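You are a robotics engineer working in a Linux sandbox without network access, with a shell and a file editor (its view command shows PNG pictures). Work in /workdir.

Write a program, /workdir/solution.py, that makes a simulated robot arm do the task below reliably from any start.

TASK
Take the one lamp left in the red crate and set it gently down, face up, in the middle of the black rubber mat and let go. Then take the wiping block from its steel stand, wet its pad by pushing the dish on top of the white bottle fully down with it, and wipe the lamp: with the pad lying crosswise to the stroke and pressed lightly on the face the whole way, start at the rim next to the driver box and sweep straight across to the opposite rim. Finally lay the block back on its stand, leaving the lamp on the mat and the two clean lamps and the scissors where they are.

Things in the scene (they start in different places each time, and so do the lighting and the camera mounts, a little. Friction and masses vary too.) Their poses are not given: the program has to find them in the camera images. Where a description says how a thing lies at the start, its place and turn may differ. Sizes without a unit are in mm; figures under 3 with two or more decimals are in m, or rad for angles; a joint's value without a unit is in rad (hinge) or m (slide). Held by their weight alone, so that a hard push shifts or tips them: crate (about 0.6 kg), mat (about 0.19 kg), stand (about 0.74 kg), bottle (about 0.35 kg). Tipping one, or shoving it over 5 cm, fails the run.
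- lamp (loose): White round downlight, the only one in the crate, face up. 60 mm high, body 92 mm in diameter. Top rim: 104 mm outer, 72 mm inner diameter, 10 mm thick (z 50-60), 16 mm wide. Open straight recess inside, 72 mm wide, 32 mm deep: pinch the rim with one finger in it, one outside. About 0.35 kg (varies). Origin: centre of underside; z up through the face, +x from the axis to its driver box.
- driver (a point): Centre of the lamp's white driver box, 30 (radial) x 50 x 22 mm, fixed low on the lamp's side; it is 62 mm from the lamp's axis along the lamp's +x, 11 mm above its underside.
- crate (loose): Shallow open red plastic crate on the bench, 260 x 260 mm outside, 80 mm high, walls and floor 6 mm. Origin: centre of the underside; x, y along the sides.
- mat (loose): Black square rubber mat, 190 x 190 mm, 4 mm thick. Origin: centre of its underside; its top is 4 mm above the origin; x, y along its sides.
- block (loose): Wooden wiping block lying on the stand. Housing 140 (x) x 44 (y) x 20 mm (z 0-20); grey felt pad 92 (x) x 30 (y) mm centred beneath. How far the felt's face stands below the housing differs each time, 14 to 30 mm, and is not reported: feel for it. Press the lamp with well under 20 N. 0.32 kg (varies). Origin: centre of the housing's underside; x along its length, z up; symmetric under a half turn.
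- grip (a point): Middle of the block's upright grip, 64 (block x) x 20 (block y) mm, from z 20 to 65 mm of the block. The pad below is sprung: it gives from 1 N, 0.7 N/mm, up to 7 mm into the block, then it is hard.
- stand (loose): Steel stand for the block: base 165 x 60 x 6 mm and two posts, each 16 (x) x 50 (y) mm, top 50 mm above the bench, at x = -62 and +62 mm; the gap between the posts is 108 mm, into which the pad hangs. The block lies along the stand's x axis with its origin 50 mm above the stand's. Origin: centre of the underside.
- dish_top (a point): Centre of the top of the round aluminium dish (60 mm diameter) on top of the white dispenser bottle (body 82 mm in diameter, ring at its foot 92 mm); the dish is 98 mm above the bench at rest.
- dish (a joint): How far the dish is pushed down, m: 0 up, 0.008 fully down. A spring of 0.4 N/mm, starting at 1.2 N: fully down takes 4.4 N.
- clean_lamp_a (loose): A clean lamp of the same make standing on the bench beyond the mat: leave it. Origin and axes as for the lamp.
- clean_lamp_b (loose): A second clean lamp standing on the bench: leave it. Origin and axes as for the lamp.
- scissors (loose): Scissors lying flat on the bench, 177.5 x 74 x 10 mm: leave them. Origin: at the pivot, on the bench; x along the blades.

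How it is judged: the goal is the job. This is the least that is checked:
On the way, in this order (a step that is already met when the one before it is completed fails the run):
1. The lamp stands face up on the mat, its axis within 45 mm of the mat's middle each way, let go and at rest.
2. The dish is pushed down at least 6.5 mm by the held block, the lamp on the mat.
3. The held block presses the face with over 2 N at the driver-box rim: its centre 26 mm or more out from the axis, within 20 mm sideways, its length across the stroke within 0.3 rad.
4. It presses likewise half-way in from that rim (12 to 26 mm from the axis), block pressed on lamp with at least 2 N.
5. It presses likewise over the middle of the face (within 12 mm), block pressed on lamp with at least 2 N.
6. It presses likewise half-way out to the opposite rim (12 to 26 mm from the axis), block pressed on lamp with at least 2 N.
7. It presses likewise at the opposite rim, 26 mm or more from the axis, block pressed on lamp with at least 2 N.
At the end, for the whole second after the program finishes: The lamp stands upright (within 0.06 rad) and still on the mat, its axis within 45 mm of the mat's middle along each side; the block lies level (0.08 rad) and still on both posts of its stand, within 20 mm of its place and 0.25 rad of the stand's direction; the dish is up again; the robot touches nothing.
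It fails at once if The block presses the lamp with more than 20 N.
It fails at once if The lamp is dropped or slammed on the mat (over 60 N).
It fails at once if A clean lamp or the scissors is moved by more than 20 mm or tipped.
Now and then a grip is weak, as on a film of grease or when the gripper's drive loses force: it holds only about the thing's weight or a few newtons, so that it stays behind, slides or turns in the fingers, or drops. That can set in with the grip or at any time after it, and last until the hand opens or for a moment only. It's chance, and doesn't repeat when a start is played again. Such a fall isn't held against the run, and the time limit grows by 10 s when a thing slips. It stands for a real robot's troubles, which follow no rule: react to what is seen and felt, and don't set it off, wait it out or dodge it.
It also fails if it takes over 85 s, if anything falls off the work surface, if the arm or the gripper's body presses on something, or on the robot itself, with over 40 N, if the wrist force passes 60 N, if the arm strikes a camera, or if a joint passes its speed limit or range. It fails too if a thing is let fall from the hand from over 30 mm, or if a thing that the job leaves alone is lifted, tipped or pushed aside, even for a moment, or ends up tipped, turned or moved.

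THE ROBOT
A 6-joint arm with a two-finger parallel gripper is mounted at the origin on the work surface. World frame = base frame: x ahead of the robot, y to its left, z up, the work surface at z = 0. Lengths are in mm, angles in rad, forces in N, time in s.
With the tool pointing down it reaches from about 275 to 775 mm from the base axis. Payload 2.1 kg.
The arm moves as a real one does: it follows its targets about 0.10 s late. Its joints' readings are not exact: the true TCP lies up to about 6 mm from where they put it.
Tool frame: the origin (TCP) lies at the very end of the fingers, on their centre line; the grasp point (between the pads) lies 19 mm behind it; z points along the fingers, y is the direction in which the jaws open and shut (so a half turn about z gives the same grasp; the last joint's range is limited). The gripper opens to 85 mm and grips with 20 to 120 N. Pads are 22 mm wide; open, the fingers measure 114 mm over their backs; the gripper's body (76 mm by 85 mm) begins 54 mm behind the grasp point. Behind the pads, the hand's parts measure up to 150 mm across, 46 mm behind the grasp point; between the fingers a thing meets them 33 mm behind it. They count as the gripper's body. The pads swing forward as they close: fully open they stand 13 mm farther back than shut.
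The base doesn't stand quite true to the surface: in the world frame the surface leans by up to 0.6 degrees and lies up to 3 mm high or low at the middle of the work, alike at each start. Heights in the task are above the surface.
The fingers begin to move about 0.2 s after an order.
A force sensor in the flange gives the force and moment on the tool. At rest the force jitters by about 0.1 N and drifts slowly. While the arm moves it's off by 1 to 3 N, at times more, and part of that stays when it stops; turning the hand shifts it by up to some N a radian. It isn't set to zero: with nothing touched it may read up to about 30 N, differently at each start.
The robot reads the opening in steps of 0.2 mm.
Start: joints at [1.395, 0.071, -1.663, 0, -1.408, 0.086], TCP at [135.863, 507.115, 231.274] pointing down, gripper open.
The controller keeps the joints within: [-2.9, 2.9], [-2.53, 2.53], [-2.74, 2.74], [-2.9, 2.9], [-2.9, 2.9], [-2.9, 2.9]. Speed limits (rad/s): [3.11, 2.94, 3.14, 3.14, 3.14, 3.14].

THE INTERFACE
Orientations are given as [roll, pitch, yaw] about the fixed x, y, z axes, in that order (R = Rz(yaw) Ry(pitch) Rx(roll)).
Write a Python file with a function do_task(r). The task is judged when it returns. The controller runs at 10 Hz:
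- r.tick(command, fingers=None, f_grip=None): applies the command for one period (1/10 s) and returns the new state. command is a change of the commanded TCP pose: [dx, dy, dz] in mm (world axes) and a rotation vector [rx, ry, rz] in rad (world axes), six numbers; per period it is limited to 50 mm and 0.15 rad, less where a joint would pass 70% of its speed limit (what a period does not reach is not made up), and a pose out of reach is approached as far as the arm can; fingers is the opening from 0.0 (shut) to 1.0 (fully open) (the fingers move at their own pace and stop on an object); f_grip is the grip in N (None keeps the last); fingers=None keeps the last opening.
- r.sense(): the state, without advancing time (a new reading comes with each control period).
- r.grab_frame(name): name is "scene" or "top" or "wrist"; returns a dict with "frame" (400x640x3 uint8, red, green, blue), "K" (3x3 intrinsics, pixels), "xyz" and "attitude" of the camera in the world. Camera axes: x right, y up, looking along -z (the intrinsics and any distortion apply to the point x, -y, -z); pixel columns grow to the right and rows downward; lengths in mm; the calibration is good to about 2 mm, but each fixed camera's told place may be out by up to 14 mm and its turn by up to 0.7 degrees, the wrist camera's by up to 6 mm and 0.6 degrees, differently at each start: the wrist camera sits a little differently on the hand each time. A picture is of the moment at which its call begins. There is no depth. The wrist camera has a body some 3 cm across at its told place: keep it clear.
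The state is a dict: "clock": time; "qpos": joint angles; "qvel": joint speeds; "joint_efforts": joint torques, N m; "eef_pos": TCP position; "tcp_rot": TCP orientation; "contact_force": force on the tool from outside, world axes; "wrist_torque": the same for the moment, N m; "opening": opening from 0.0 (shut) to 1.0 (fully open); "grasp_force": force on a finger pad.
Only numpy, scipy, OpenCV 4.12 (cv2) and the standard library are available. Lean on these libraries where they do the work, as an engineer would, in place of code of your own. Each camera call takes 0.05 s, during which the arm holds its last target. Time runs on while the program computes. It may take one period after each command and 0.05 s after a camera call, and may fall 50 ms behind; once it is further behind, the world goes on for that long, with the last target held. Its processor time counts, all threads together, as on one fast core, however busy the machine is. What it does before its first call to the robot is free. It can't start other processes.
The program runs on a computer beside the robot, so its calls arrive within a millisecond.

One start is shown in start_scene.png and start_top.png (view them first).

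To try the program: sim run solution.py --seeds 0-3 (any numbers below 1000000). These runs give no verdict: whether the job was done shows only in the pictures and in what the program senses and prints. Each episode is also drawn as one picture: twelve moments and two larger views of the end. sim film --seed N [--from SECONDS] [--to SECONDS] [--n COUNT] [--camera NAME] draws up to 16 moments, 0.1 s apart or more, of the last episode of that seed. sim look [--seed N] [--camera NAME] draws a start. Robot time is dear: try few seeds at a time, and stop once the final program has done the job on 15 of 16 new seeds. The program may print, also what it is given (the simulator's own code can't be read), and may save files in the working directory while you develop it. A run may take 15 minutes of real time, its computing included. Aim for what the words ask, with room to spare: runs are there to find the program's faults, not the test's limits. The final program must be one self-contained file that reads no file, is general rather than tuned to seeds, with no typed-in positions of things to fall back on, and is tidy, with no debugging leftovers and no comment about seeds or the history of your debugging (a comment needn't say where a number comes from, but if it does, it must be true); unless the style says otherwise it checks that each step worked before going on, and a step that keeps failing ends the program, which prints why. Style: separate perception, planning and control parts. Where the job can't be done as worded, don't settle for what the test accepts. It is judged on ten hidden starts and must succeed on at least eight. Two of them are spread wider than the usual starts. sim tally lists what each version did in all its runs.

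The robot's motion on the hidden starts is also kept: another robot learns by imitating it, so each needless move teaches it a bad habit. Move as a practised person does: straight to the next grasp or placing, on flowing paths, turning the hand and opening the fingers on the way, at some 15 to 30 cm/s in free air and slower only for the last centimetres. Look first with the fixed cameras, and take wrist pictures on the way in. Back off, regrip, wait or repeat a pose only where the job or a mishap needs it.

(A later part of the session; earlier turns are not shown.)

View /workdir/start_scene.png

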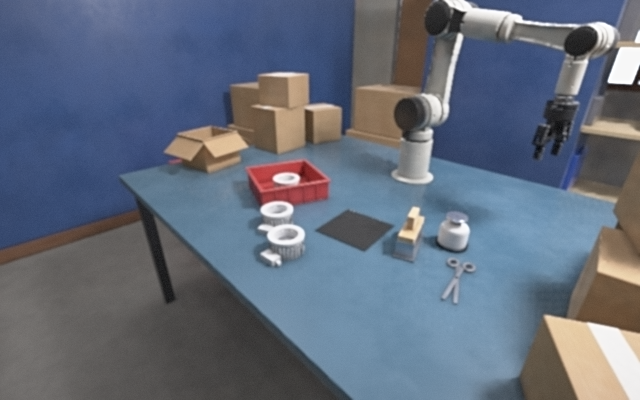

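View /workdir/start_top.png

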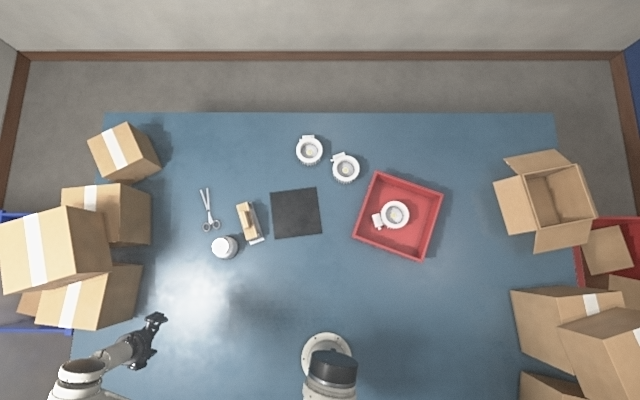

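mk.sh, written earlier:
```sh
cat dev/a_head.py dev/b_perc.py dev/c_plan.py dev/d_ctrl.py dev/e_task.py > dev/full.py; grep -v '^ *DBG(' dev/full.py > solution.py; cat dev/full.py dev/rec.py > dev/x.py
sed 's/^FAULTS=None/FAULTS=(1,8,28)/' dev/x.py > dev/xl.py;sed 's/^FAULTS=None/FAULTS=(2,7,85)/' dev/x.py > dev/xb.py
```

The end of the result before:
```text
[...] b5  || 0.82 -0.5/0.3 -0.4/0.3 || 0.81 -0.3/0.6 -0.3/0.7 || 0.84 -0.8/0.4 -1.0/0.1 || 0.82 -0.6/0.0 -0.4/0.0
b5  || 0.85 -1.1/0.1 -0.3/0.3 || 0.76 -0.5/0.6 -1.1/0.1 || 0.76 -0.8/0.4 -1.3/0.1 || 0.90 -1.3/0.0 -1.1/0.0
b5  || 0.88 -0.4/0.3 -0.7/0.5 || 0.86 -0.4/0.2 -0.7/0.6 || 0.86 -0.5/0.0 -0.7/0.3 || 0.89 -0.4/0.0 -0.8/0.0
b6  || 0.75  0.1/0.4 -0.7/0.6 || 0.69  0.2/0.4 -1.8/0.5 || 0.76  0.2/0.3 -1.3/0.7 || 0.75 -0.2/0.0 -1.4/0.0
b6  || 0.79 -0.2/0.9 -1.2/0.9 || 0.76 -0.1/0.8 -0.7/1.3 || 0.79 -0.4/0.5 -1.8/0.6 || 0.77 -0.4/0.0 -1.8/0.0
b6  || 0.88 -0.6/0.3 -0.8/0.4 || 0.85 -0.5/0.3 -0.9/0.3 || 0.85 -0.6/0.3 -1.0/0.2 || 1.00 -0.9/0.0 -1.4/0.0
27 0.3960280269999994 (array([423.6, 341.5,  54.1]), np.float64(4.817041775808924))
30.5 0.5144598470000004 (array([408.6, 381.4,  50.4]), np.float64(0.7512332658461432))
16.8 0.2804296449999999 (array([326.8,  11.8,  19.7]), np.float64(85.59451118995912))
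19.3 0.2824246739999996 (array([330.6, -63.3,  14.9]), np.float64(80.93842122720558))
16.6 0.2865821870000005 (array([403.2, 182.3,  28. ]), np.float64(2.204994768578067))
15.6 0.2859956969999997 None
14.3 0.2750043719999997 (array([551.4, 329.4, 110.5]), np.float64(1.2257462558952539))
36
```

```bash
cd /workdir; cat > dev/e8.py <<'E'
from ed import Ed
e=Ed('e_task.py')
e.r('''        else:
            self.tracker = EdgeTracker(self.picture(), thing.shape, self.grip)''','''        else:
            shape = WHOLE_LAMP if thing is self.scene.lamp else BLOCK
            self.tracker = EdgeTracker(self.picture(), shape, self.grip)''')
E
PYTHONPATH=dev python3 dev/e8.py; sh dev/mk.sh; cat > dev/t1.py <<'E'
exec(open('dev/lib.py').read())
A=[]
for f in sorted(glob.glob('data/g_*.pkl')):
    d=pickle.load(open(f,'rb'));top,side=V(d['top']),V(d['scene']);w=d['wrist']
    try: s=Scene(top,side)
    except Failure as e: print(f,e);A.append(big(top,1.35)[110:430,200:680]);continue
    mt=calibrate_mount(w['frame'],w['K'],told)
    su=[fit_pose(top,t.shape,t.pose,[1e-3]*6,(2,))[1] for t in(s.crate,s.mat,s.lamp,s.block,s.bottle)]
    t,sc=driver_scores(top,s.lamp.pose)
    print(len(A),np.array(su)*10,'%.0f/%.0f'%(sc[0],np.nanmax(sc[np.abs(wrap(t))>.6])),(mt-told)[:3,3],fit_pose(View(w['frame'],w['K'],raised(mt,3.8)),open_pad_outline((0,0,0)),np.eye(4),[1e-3]*6,(2,))[1].round(2),*[t.position[:2].round() for t in(s.lamp,s.mat,s.block,s.bottle)])
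    im=big(top,1.35)
    for t in(s.crate,s.mat,s.lamp,s.block,s.bottle): draw(im,top,t.shape,t.pose,1.35,(0,255,0) if t is s.lamp else (255,255,0) if t is s.crate else (255,0,0))
    A.append(im[110:430,200:680])
sheet(A[:20],4,'pics/a.png');sheet(A[20:],4,'pics/b.png')
E
python3 dev/t1.py
```

View /workdir/pics/a.png

View /workdir/pics/b.png

```text
0 [ 9.5 10.   9.2  9.7  7.9] 51/6 [ 0.9 -3.5 -2.7] 0.65 [ 396. -293.] [443. 155.] [602. 372.] [391. 324.]
data/g_1799219246688.pkl the crate is not to be seen
2 [10.  10.   9.3  9.4  8.2] 44/22 [ 2.  -0.2 -1.5] 0.79 [ 572. -329.] [607.  39.] [482. 289.] [658. 257.]
3 [ 9.9 10.   8.3  9.3  7.7] 49/32 [ 0.9 -1.6 -0.5] 0.67 [ 444. -401.] [567. -40.] [464. 389.] [680. 130.]
4 [ 9.9 10.   8.9  9.6  7.7] 51/8 [-2.4 -6.3 -1.4] 0.9 [ 472. -314.] [591. -40.] [667. 292.] [533. 196.]
5 [ 9.5 10.   8.1  9.8  7.7] 47/7 [ 2.1  0.5 -1.5] 0.72 [ 491. -245.] [514.  64.] [612. 352.] [379. 334.]
6 [ 9.8 10.   8.5  9.3  7.5] 47/14 [-1.  -2.3 -4.7] 0.74 [ 527. -319.] [513.  49.] [433. 240.] [687. 158.]
7 [ 9.8 10.   8.7  9.8  7.4] 47/18 [-1.9 -1.7 -0.6] 0.9 [ 621. -274.] [416.  91.] [580. 332.] [429. 269.]
8 [ 9.8 10.   9.1  9.8  6.6] 47/29 [ 2.9 -0.3 -5.1] 0.77 [ 574. -384.] [472. -50.] [501. 361.] [545. 177.]
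9 [ 9.9 10.   9.   9.4  6.3] 46/9 [-2.5 -6.4 -2.1] 0.72 [ 577. -208.] [422. 107.] [500. 279.] [350. 314.]
10 [ 9.9 10.   8.9  8.5  7.1] 44/15 [ 0.4 -2.1 -1.9] 0.66 [ 542. -290.] [453. 100.] [534. 315.] [330. 279.]
11 [ 9.9 10.   8.3  9.6  8.1] 51/3 [ 2.3 -1.1  0.5] 0.84 [ 440. -154.] [492. 123.] [333. 357.] [489. 381.]
12 [ 9.8 10.   9.7  9.7  7.5] 47/8 [-2.  -4.4 -1.3] 1.0 [ 465. -170.] [573.  76.] [637. 278.] [440. 246.]
13 [ 9.8 10.   8.9  9.6  8. ] 44/11 [-5.8 -1.4 -3.2] 0.79 [ 517. -267.] [434.  60.] [643. 277.] [446. 382.]
14 [ 9.8 10.   9.7  9.3  7.2] 48/10 [-3.9 -0.7 -7.1] 0.67 [ 489. -317.] [487. -33.] [526. 374.] [509. 157.]
15 [ 9.9 10.   8.8  9.6  6.4] 45/12 [ 1.1 -0.9 -5.7] 0.91 [ 403. -270.] [443. -28.] [583. 289.] [412. 209.]
16 [ 9.8 10.   8.6  9.3  8. ] 49/11 [-6.3  2.5 -4.3] 0.87 [ 578. -240.] [534.  82.] [545. 273.] [582. 414.]
17 [ 9.9 10.   8.5  8.9  7.8] 45/22 [-3.7 -1.  -6.6] 0.61 [ 567. -236.] [557. 158.] [334. 332.] [582. 338.]
18 [ 9.8 10.   9.   9.2  7.6] 45/7 [ 4.9 -2.4 -0. ] 0.78 [ 461. -178.] [411. 175.] [327. 355.] [606. 200.]
19 [ 9.8 10.   9.6  9.2  7.1] 43/16 [-2.1  1.3 -4.9] 0.84 [ 632. -169.] [420.  80.] [440. 333.] [587. 263.]
20 [ 9.9 10.  10.   9.   7.9] 49/9 [-2.3  2.  -3.6] 0.83 [ 629. -193.] [419. 132.] [488. 366.] [673. 153.]
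21 [ 9.8 10.   9.6  9.6  7. ] 50/12 [ 0.7 -2.1 -5.7] 0.85 [ 476. -235.] [555. 128.] [554. 331.] [376. 187.]
22 [ 9.8 10.   8.6  8.   7.1] 51/13 [-0.3 -0.2 -0.1] 1.0 [ 474. -316.] [516.  31.] [354. 287.] [547. 210.]
23 [10.  10.   9.4  9.2  7.3] 49/13 [-4.8 -4.6 -0.7] 1.0 [ 514. -372.] [549. -93.] [511. 152.] [363. 352.]
24 [ 9.8 10.   9.1  9.3  6.9] 47/28 [-1.4 -3.1 -2. ] 0.96 [ 502. -394.] [512. -84.] [320. 336.] [510. 397.]
25 [ 9.8 10.   9.8  9.9  7.2] 48/13 [ 0.3  1.  -3.1] 0.82 [ 551. -187.] [466.  58.] [560. 358.] [410. 286.]
26 [ 9.9 10.   6.6  8.6  7.1] 30/21 [ 2.4 -1.4 -4.4] 0.71 [ 550. -298.] [515.  12.] [544. 184.] [526. 326.]
27 [ 9.8 10.   9.7  9.6  8.1] 51/10 [ 0.4  0.6 -4.4] 0.72 [ 485. -259.] [431.  15.] [426. 228.] [659. 167.]
28 [ 9.8 10.   9.5  8.1  6.1] 44/11 [-5.6 -4.  -2.7] 0.78 [ 569. -228.] [444.  44.] [547. 371.] [550. 214.]
29 [ 9.9 10.   9.4  9.8  7.7] 50/12 [ 0.8  1.5 -4.1] 0.72 [ 510. -285.] [453. 146.] [582. 341.] [444. 342.]
30 [ 9.9 10.   8.5  9.6  7.1] 47/7 [ 2.  -5.9 -3.6] 0.71 [ 438. -348.] [433. -46.] [666. 196.] [467. 200.]
31 [ 9.9 10.   9.6  9.2  7.7] 50/11 [-3.3  1.3 -4.6] 0.7 [ 476. -301.] [414.  34.] [476. 276.] [630. 136.]
32 [ 9.8 10.   9.9  9.2  6.1] 45/14 [-1.3 -3.3 -0.9] 0.9 [ 513. -151.] [611. 151.] [407. 366.] [600. 368.]
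33 [ 9.9 10.   9.7  9.8  7.5] 51/8 [-4.8 -0.9 -1. ] 0.78 [ 507. -119.] [585. 148.] [612. 357.] [426. 323.]
34 [ 9.5 10.   8.2  9.7  7.4] 51/16 [-5.   3.2 -5.8] 0.62 [ 455. -396.] [466.  17.] [369. 389.] [542. 327.]
35 [ 9.8 10.   7.7  8.4  7.6] 50/34 [-0.7 -0.  -5.5] 0.67 [ 549. -420.] [575. -32.] [444. 168.] [576. 165.]
```

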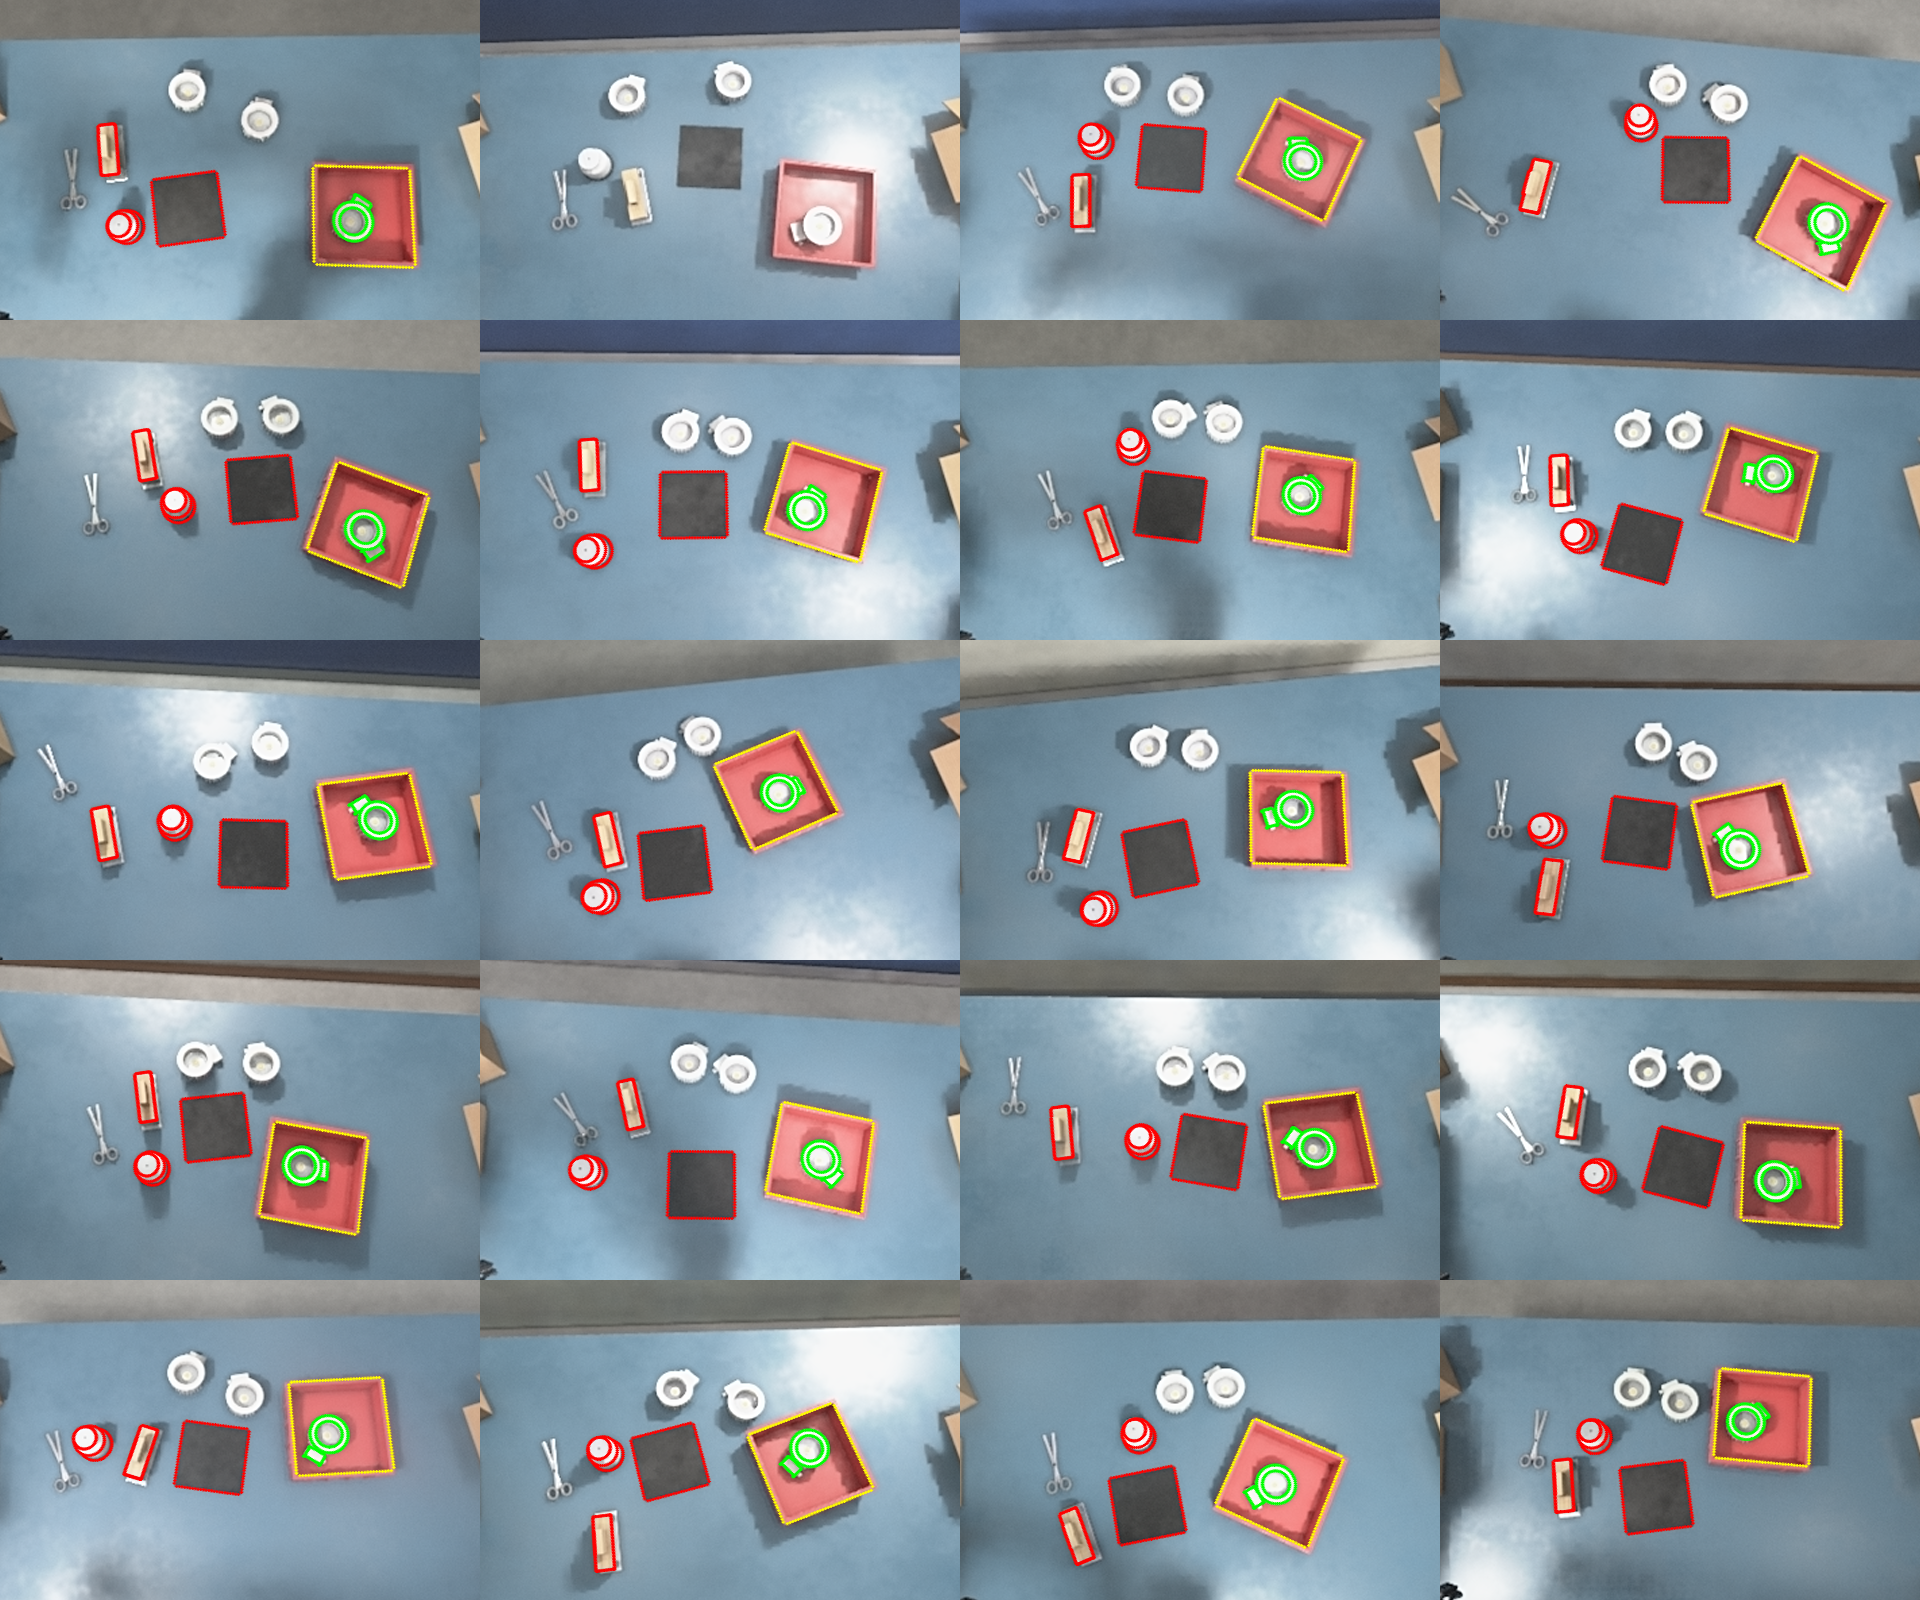

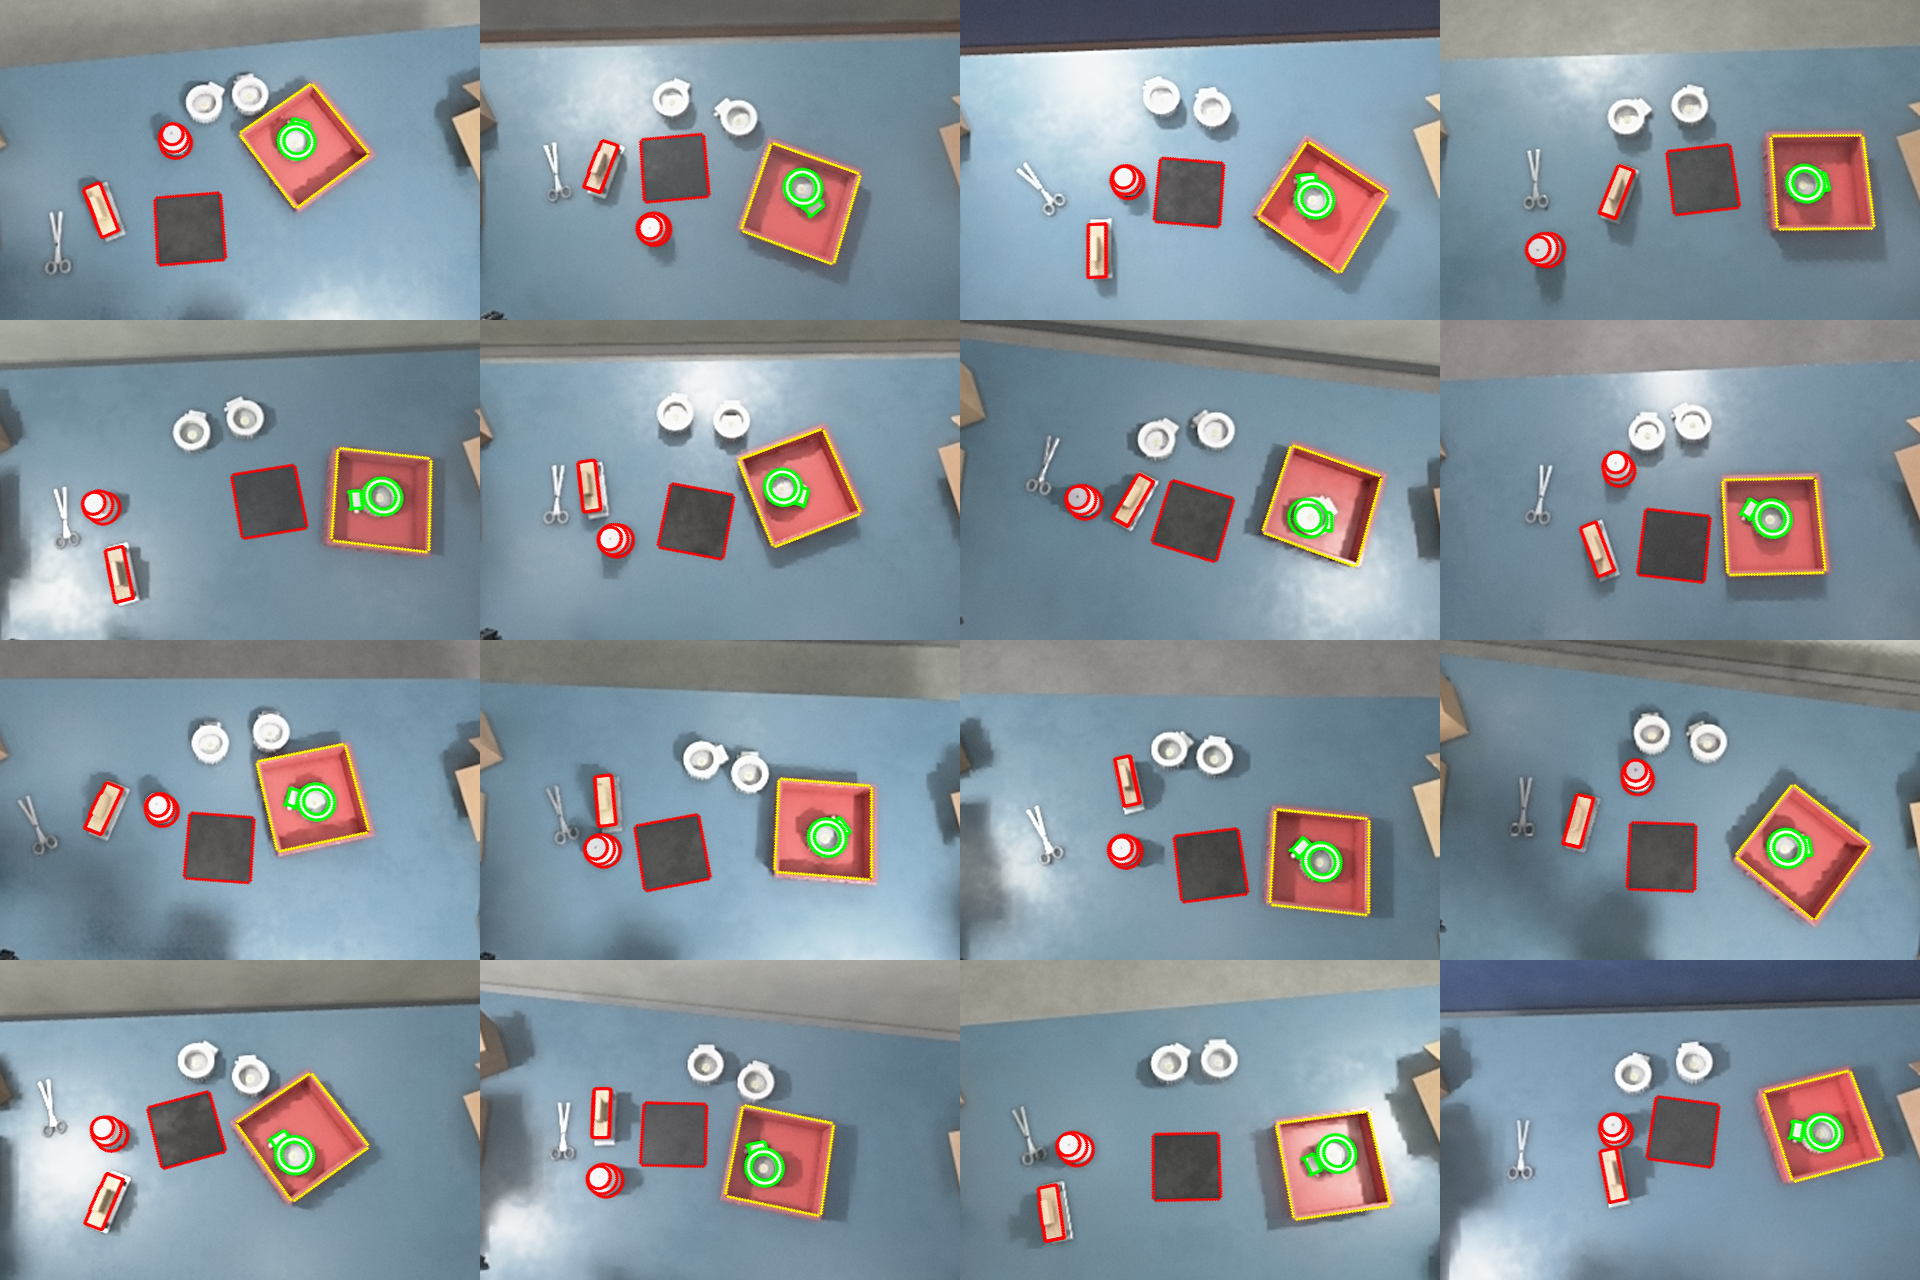

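```bash
cd /workdir; cat > dev/e9.py <<'E'
from ed import Ed
e=Ed('b_perc.py')
e.between("def driver_scores","def is_wood",'''DRIVER_TURNS = np.radians(np.arange(0, 360, 3))


def driver_probes(step):
    """Points `step` outside the top edges of the driver box, for each turn about the lamp's axis."""
    border = np.vstack([line((54, side * 25, 22), (DRIVER_REACH, side * 25, 22), 3.5)
                        for side in (1, -1)]
                       + [line((DRIVER_REACH, -25, 22), (DRIVER_REACH, 25, 22), 5)])
    points = border[:, :3] + step * np.abs(border[:, [4, 3, 5]]) * np.sign(border[:, :3])
    return np.vstack([transform(make_pose((0, 0, 0), turn), points) for turn in DRIVER_TURNS])


DRIVER_PROBES = (driver_probes(-5), driver_probes(6))


def driver_votes(view, lamp):
    """For each turn, the evidence that a white box stands out there beside the lamp."""
    white, seen = [], True
    for points in DRIVER_PROBES:
        pixels = view.project(transform(lamp, points)).reshape(len(DRIVER_TURNS), -1, 2)
        colours = sample(view.image, pixels)
        white.append(2 * colours.min(2) - colours.max(2))
        seen = seen & view.sees(RIM, lamp, points).reshape(len(DRIVER_TURNS), -1)
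    contrast = np.where(seen, np.clip(white[0] - white[1], -60, 60) - 20, 0).sum(1)
    return gaussian_filter1d(contrast / (seen.sum(1) + 6), 1.5, mode="wrap")


''')
e.r("turn_to_driver(view, pose) if support > 0.58","pose if support > 0.58")
e.r("    return turn_to_driver(top, rim), bottle,","    return rim, bottle,")
e.r("LAMP = Shape(RIM_EDGES + [DRIVER.edges(5, bottom=False)], LAMP_SOLIDS + (DRIVER,), bloom=0.8)\n","")
e.between("def find_crate","def find_round_things",'''def best_fit(top, shape, guesses, name):
    """The guess that fits the top view best; stops at the first that fits beyond doubt."""
    best, best_support = None, 0.5
    for guess in guesses:
        pose, support = fit_pose(top, shape, search_shift(top, shape, guess, 5), ON_BENCH, (3, 2))
        if support > best_support:
            best, best_support = pose, support
        if support > 0.88:
            break
    if best is None:
        raise Failure(f"the {name} is not to be seen")
    return best


# Glare washes colours out, so each of these tries ever fainter ones.

def find_crate(top):
    red, green, blue = cv2.split(WORK_AREA.rectify(top, CRATE_HEIGHT).astype(np.float32))
    redness = red - green - np.abs(green - blue)
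    return best_fit(top, CRATE, (make_pose((*xy, 0), yaw) for level in (35, 18, 8) for xy, yaw in
                                 WORK_AREA.rectangles(redness > level, CRATE_SIDE, CRATE_SIDE, 45)),
                    "crate")


def find_mat(top):
    light = cv2.GaussianBlur(WORK_AREA.rectify(top, MAT_TOP), (0, 0), 1)[..., 2]
    width = int(1.5 * MAT_SIDE / WORK_AREA.cell) | 1
    around = cv2.morphologyEx(light, cv2.MORPH_CLOSE, np.ones((width, width), np.uint8))
    return best_fit(top, MAT, (make_pose((*xy, 0), yaw) for share in (0.55, 0.7, 0.4, 0.82, 0.92)
                               for xy, yaw in
                               WORK_AREA.rectangles(light < share * around, MAT_SIDE, MAT_SIDE, 35)),
                    "mat")


def find_block(top):
    red, green, blue = cv2.split(WORK_AREA.rectify(top, STAND_TOP + 20).astype(np.float32))
    warmth = np.where((green > blue) & (red < 1.5 * green), red - blue, 0)
    return best_fit(top, BLOCK, (make_pose((*xy, STAND_TOP), yaw) for level in (18, 32, 8)
                                 for xy, yaw in WORK_AREA.rectangles(warmth > level, 140, 48, 30)
                                 if np.linalg.norm(xy) < FARTHEST_REACH),
                    "wiping block")


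''')
e.r("cv2.contourArea(contour) > 0.6 * a * b","cv2.contourArea(cv2.convexHull(contour)) > 0.6 * a * b")
e.r('Thing("lamp", LAMP, lamp)','Thing("lamp", RIM, lamp)')
e.r('''        self.rest = self.block.pose

    def refine''','''        self.rest = self.block.pose
        self.votes = driver_votes(top, lamp)

    @property
    def driver_turn(self):
        """Direction of the driver box in the lamp's frame, by all the pictures so far."""
        return DRIVER_TURNS[self.votes.argmax()]

    def place_anew(self, thing, pose):
        thing.pose, thing.seen_close = pose, True
        if thing is self.lamp:
            self.votes = np.zeros(len(DRIVER_TURNS))

    def refine''')
e.between("        if thing is self.lamp and not self.block.handled and self.lamp_is","        if not thing.handled:\n            place",'''        thing.pose, thing.seen_close = pose, True
        if thing is self.lamp:
            self.votes = 0.7 * self.votes + driver_votes(view, pose)
            if not self.block.handled and (not thing.handled or self.lamp_is_placed()):
                self.bench = pose[2, 3] - (MAT_TOP if thing.handled else CRATE_WALL)
''')
e.r('''        pose, support = fit_pose(view, thing.shape, start, LEVEL if upright else ANY_WAY)
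''','''        spread = np.array(LEVEL if upright else ANY_WAY)
        if thing is self.lamp:
            spread[5] = 1e-4
        pose, support = fit_pose(view, thing.shape, start, spread)
''')
e.r('''        pose, support = fit_pose(view, thing.shape, start, spread)
''','''        pose, support = fit_pose(view, thing.shape, start, spread)
''')
e.r('''        spread = np.array(LEVEL if upright else ANY_WAY)
        if thing is self.lamp:
            spread[5] = 1e-4
        pose, support = fit_pose(view, thing.shape, start, spread)
''','''        pose, support = fit_pose(view, thing.shape, start, LEVEL if upright else ANY_WAY)
''')
e=Ed('c_plan.py')
e.r('"""Tool pose in the lamp\'s frame that pinches the rim `angle` round from the driver box."""','"""Tool pose in the lamp\'s frame that pinches the rim in the direction `angle`."""')
e.r("        tool = lamp @ rim_grip(angle, turn, slant)\n        return (abs(angle) +","        tool = lamp @ rim_grip(angle, turn, slant)\n        return (abs(angle - scene.driver_turn) +")
e.r("return (abs(angle - scene.driver_turn) + 2 * abs(slant) + wrist_cost(tool, next_yaw) + slant_cost(tool)\n                + 0.4","return (abs(angle - scene.driver_turn) + 2 * abs(slant) + wrist_cost(tool, next_yaw)\n                + slant_cost(tool) + 0.4")
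e.r("    options = product(np.radians(np.arange(-180, 180, 30)), (np.pi","    angles = scene.driver_turn + np.radians(np.arange(-180, 180, 30))\n    options = product(angles, (np.pi")
e.r('''def lamp_points():
    return np.vstack([circle(RIM_OUTER, z, 12)[:, :3] for z in (0, LAMP_HEIGHT)] + [DRIVER.corners])''','''def lamp_points(driver_turn):
    return np.vstack([circle(RIM_OUTER, z, 12)[:, :3] for z in (0, LAMP_HEIGHT)]
                     + [transform(make_pose((0, 0, 0), driver_turn), DRIVER.corners)])''')
e.between("def choose_lamp_turn","def choose_wipe_turn",'''def choose_lamp_turn(scene, grip, block_yaw, hand_yaw):
    """Yaw for the lamp on the mat that lets the block wipe it without being turned."""
    return min((block_yaw + side * np.pi / 2 - scene.driver_turn for side in (1, -1)),
               key=lambda yaw: wrist_cost(make_pose(scene.mat.position, yaw) @ grip, hand_yaw))


def stroke_frame(scene):
    """The lamp's pose with its x axis towards the driver box."""
    return scene.lamp.pose @ make_pose((0, 0, 0), scene.driver_turn)


''')
e.r('''def choose_wipe_turn(lamp, grip, hand_yaw):
    """The block's yaw in the lamp's frame: crosswise to the stroke, either way round."""
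    return min((np.pi / 2, -np.pi / 2),
               key=lambda turn: wrist_cost(lamp @ make''','''def choose_wipe_turn(frame, grip, hand_yaw):
    """The block's yaw in the stroke's frame: crosswise, either way round."""
    return min((np.pi / 2, -np.pi / 2),
               key=lambda turn: wrist_cost(frame @ make''')
e=Ed('e_task.py')
e.r("points = lamp_points() if self.held is self.scene.lamp else block_points(self.pad)","points = (lamp_points(self.scene.driver_turn) if self.held is self.scene.lamp\n                  else block_points(self.pad))")
e.r("choose_lamp_turn(scene.mat.position,","choose_lamp_turn(scene,")
e.r("lamp_points())","lamp_points(scene.driver_turn))")
e.r('''        arm, lamp = self.arm, self.scene.lamp
        turn = choose_wipe_turn(lamp.pose,''','''        arm, scene, lamp = self.arm, self.scene, self.scene.lamp
        turn = choose_wipe_turn(stroke_frame(scene),''')
e.r("lamp.position - self.scene.bottle","lamp.position - scene.bottle")
e.r("lambda: lamp.pose @ start","lambda: stroke_frame(scene) @ start")
e.r("heading(yaw_of(lamp.pose))","stroke_frame(scene)[:3, 0]")
e.r('''                thing.pose = levelled(pose) if tilt_of(pose) < 0.11 else pose
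                thing.seen_close, near = True, pose[:3, 3]
''','''                scene.place_anew(thing, levelled(pose) if tilt_of(pose) < 0.11 else pose)
                near = pose[:3, 3]
''')
e.r('''                if thing.share_in(view) > 0.85:
                    return scene.refine(thing, view)
        if pose is None:
            raise Failure(''','''                if thing.share_in(view) > 0.85 and scene.refine(thing, view):
                    return
        raise Failure(''')
e.r("(35.0, 35.0, -65.0, 130.0)","(35.0, 35.0, -65.0, 130.0, 35.0)")
e.r('''        DBG("squeeze",''','''        DBG("driver", scene.votes.max(), scene.votes[np.abs(wrap(DRIVER_TURNS - scene.driver_turn)) > .6].max(), yaw_of(stroke_frame(scene)))
        DBG("squeeze",''')
E
PYTHONPATH=dev python3 dev/e9.py; sh dev/mk.sh; python3 - <<'E'
s=open('dev/t1.py').read()
s=s.replace("glob.glob('data/g_*.pkl'))","glob.glob('data/g_*.pkl'))+sorted(glob.glob('data/g1/*'))").replace("t,sc=driver_scores(top,s.lamp.pose)","t=DRIVER_TURNS-s.driver_turn;sc=s.votes").replace("sc[0]","sc.max()").replace("    A.append(im","    draw(im,top,Shape([DRIVER.edges(5,False)]),stroke_frame(s),1.35,(0,0,255))\n    A.append(im").replace("sheet(A[:20],4,'pics/a.png');sheet(A[20:],4,'pics/b.png')","sheet([A[i] for i in (1,26,35,34,3,8,22,28)],4,'pics/a.png')").replace("    try: s=Scene(top,side)","    t0=time.process_time()\n    try: s=Scene(top,side);t0=time.process_time()-t0").replace("print(len(A),","print(len(A),round(t0,2),")
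open('dev/t1.py','w').write(s)
E
python3 dev/t1.py | cut -c1-130
```

View /workdir/pics/a.png

```text
0 0.3 [ 9.5 10.   9.4  9.8  7.9] 28/-4 [ 0.9 -3.5 -2.7] 0.65 [ 396. -293.] [443. 155.] [602. 372.] [391. 324.]
1 0.26 [ 9.9 10.   8.3  8.9  7. ] 27/-6 [-3.1 -0.2 -7.9] 0.78 [ 415. -291.] [634.  13.] [517. 232.] [615. 352.]
2 0.21 [10.  10.   9.3  9.4  8.2] 27/16 [ 2.  -0.2 -1.5] 0.79 [ 572. -329.] [607.  39.] [482. 289.] [658. 257.]
3 0.22 [ 9.8 10.   8.4  8.8  7.7] 27/22 [ 0.9 -1.6 -0.5] 0.67 [ 444. -401.] [567. -40.] [463. 389.] [680. 130.]
4 0.21 [ 9.9 10.   9.4  9.2  7.7] 29/1 [-2.4 -6.3 -1.4] 0.9 [ 472. -314.] [591. -40.] [668. 293.] [533. 196.]
5 0.21 [ 9.8 10.   8.   9.9  7.7] 28/-6 [ 2.1  0.5 -1.5] 0.72 [ 491. -245.] [514.  64.] [612. 352.] [379. 334.]
6 0.2 [ 9.8 10.   8.3  9.   7.5] 29/4 [-1.  -2.3 -4.7] 0.74 [ 527. -319.] [513.  49.] [433. 239.] [687. 158.]
7 0.22 [ 9.8 10.   9.   9.8  7.4] 28/12 [-1.9 -1.7 -0.6] 0.9 [ 621. -274.] [416.  91.] [580. 331.] [429. 269.]
8 0.2 [ 9.8 10.   9.2  9.8  6.6] 28/22 [ 2.9 -0.3 -5.1] 0.77 [ 574. -384.] [472. -50.] [501. 361.] [545. 177.]
9 0.2 [ 9.8 10.   8.9  9.   6.3] 28/2 [-2.5 -6.4 -2.1] 0.72 [ 577. -208.] [422. 107.] [500. 279.] [350. 314.]
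10 0.38 [ 9.9 10.  10.   8.6  7.1] 26/8 [ 0.4 -2.1 -1.9] 0.66 [ 542. -290.] [453. 100.] [534. 315.] [330. 279.]
11 0.21 [ 9.9 10.   8.7  9.4  8.1] 30/-8 [ 2.3 -1.1  0.5] 0.84 [ 440. -154.] [491. 123.] [333. 357.] [489. 381.]
12 0.23 [ 9.8 10.   9.8  9.5  7.5] 28/-4 [-2.  -4.4 -1.3] 1.0 [ 465. -170.] [573.  76.] [637. 278.] [440. 246.]
13 0.25 [ 9.8 10.   9.3  9.6  8. ] 27/5 [-5.8 -1.4 -3.2] 0.79 [ 517. -267.] [434.  60.] [643. 277.] [446. 382.]
14 0.25 [ 9.8 10.  10.   9.4  7.2] 28/8 [-3.9 -0.7 -7.1] 0.67 [ 489. -317.] [487. -33.] [525. 374.] [509. 157.]
15 0.25 [ 9.9 10.   8.6  9.4  6.4] 28/-1 [ 1.1 -0.9 -5.7] 0.91 [ 403. -270.] [443. -28.] [583. 289.] [412. 209.]
16 0.29 [ 9.8 10.   9.5  9.3  8. ] 28/5 [-6.3  2.5 -4.3] 0.87 [ 578. -240.] [534.  82.] [545. 273.] [582. 414.]
17 0.2 [ 9.9 10.   8.8  9.1  7.8] 24/9 [-3.7 -1.  -6.6] 0.61 [ 567. -236.] [557. 158.] [334. 332.] [582. 338.]
18 0.23 [ 9.8 10.   9.9  9.2  7.6] 26/-3 [ 4.9 -2.4 -0. ] 0.78 [ 461. -178.] [411. 175.] [327. 355.] [606. 200.]
19 0.2 [ 9.8 10.   9.6  9.4  7.1] 28/6 [-2.1  1.3 -4.9] 0.84 [ 632. -169.] [420.  80.] [440. 333.] [587. 263.]
20 0.24 [ 9.8 10.   9.9  9.1  7.9] 28/-1 [-2.3  2.  -3.6] 0.83 [ 629. -193.] [419. 132.] [488. 366.] [673. 153.]
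21 0.27 [ 9.8 10.  10.   9.6  7. ] 30/-0 [ 0.7 -2.1 -5.7] 0.85 [ 476. -235.] [555. 128.] [554. 331.] [376. 187.]
22 0.44 [ 9.8 10.   8.8  8.2  7.1] 30/12 [-0.3 -0.2 -0.1] 1.0 [ 474. -316.] [516.  31.] [354. 287.] [547. 210.]
23 0.34 [10.  10.   9.2  8.9  7.3] 29/4 [-4.8 -4.6 -0.7] 1.0 [ 514. -372.] [549. -93.] [511. 152.] [363. 352.]
24 0.27 [ 9.8 10.   9.1  9.4  6.9] 28/19 [-1.4 -3.1 -2. ] 0.96 [ 502. -394.] [512. -84.] [321. 336.] [510. 397.]
25 0.28 [ 9.8 10.  10.   9.8  7.2] 29/0 [ 0.3  1.  -3.1] 0.82 [ 551. -187.] [466.  58.] [560. 358.] [410. 286.]
26 0.35 [ 9.9 10.   6.7  8.6  7.1] 13/10 [ 2.4 -1.4 -4.4] 0.71 [ 550. -298.] [515.  12.] [544. 184.] [526. 326.]
27 0.25 [ 9.8 10.  10.   9.6  8.1] 29/2 [ 0.4  0.6 -4.4] 0.72 [ 485. -259.] [431.  15.] [426. 228.] [659. 167.]
28 0.4 [ 9.8 10.  10.   8.3  6.1] 25/8 [-5.6 -4.  -2.7] 0.78 [ 569. -228.] [444.  44.] [547. 371.] [550. 214.]
29 0.32 [ 9.9 10.   9.3  9.6  7.7] 28/-2 [ 0.8  1.5 -4.1] 0.72 [ 510. -285.] [453. 146.] [582. 341.] [444. 342.]
30 0.3 [ 9.3 10.   8.7  9.6  7.1] 26/3 [ 2.  -5.9 -3.6] 0.71 [ 438. -348.] [433. -46.] [666. 196.] [467. 200.]
31 0.31 [ 9.9 10.   9.4  9.1  7.7] 29/-7 [-3.3  1.3 -4.6] 0.7 [ 476. -301.] [414.  34.] [476. 276.] [630. 136.]
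32 0.35 [ 9.8 10.   9.8  9.4  6.1] 26/-2 [-1.3 -3.3 -0.9] 0.9 [ 513. -151.] [611. 151.] [408. 366.] [600. 368.]
33 0.3 [ 9.9 10.  10.   9.8  7.5] 29/-3 [-4.8 -0.9 -1. ] 0.78 [ 507. -119.] [585. 148.] [612. 357.] [426. 323.]
34 0.3 [ 9.5 10.   8.3  9.4  7.4] 26/5 [-5.   3.2 -5.8] 0.62 [ 455. -396.] [466.  17.] [369. 389.] [542. 327.]
35 0.3 [ 9.8 10.   7.9  8.8  7.6] 29/23 [-0.7 -0.  -5.5] 0.67 [ 549. -420.] [575. -32.] [444. 168.] [576. 165.]
36 0.33 [ 9.8 10.   9.6  9.5  7.9] 26/20 [ 1.1  3.  -1.4] 0.85 [ 554. -264.] [529. 119.] [351. 383.] [594. 397.]
37 0.29 [ 9.9 10.  10.   9.   6.9] 27/1 [ 1.9 -2.9 -0.4] 0.88 [ 510. -156.] [493. 140.] [528. 338.] [359. 360.]
38 0.48 [ 9.8 10.   9.1  7.1  6.6] 29/10 [-1.4 -1.3  0.1] 0.85 [ 494. -327.] [414. 120.] [525. 401.] [670. 167.]
39 0.46 [ 9.8 10.   9.6  9.1  7.8] 29/-0 [-4.9 -2.4 -5.4] 0.93 [ 506. -226.] [549.  38.] [499. 399.] [486. 281.]
40 0.26 [ 9.9 10.   8.8  9.2  7.8] 29/0 [-2. -1. -7.] 0.74 [ 483. -377.] [564.  56.] [458. 220.] [604. 285.]
41 0.34 [ 9.9 10.   8.9  9.4  7.1] 29/7 [ 3.4 -1.9 -3.1] 0.87 [ 527. -315.] [519. -35.] [562. 189.] [504. 371.]
42 0.36 [ 9.9 10.   9.6  9.8  7.2] 27/9 [-1.   0.6 -1. ] 0.96 [ 421. -343.] [419. 110.] [372. 332.] [559. 352.]
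43 0.27 [ 9.8 10.  10.   9.3  7.9] 29/3 [-0.8 -2.8  1.8] 0.78 [ 617. -184.] [616. 130.] [596. 379.] [358. 337.]
44 0.5 [ 9.8 10.  10.   8.6  5.8] 26/2 [-0.4  1.2 -0.1] 0.7 [ 457. -259.] [461.  45.] [388. 274.] [652. 182.]
45 0.29 [ 9.9 10.   8.7  9.2  8. ] 29/14 [-1.1 -3.2 -1.5] 0.91 [ 630. -290.] [504.  76.] [685. 228.] [376. 371.]
46 0.28 [ 9.8 10.   8.9  9.5  8. ] 30/5 [ 2.1  2.8 -4.9] 0.89 [ 574. -271.] [476.  15.] [404. 336.] [611. 341.]
47 0.3 [ 9.9 10.   8.5  9.6  7.5] 24/14 [ 3.6 -2.4 -3.7] 0.65 [ 611. -262.] [493. 101.] [326. 374.] [558. 313.]
```

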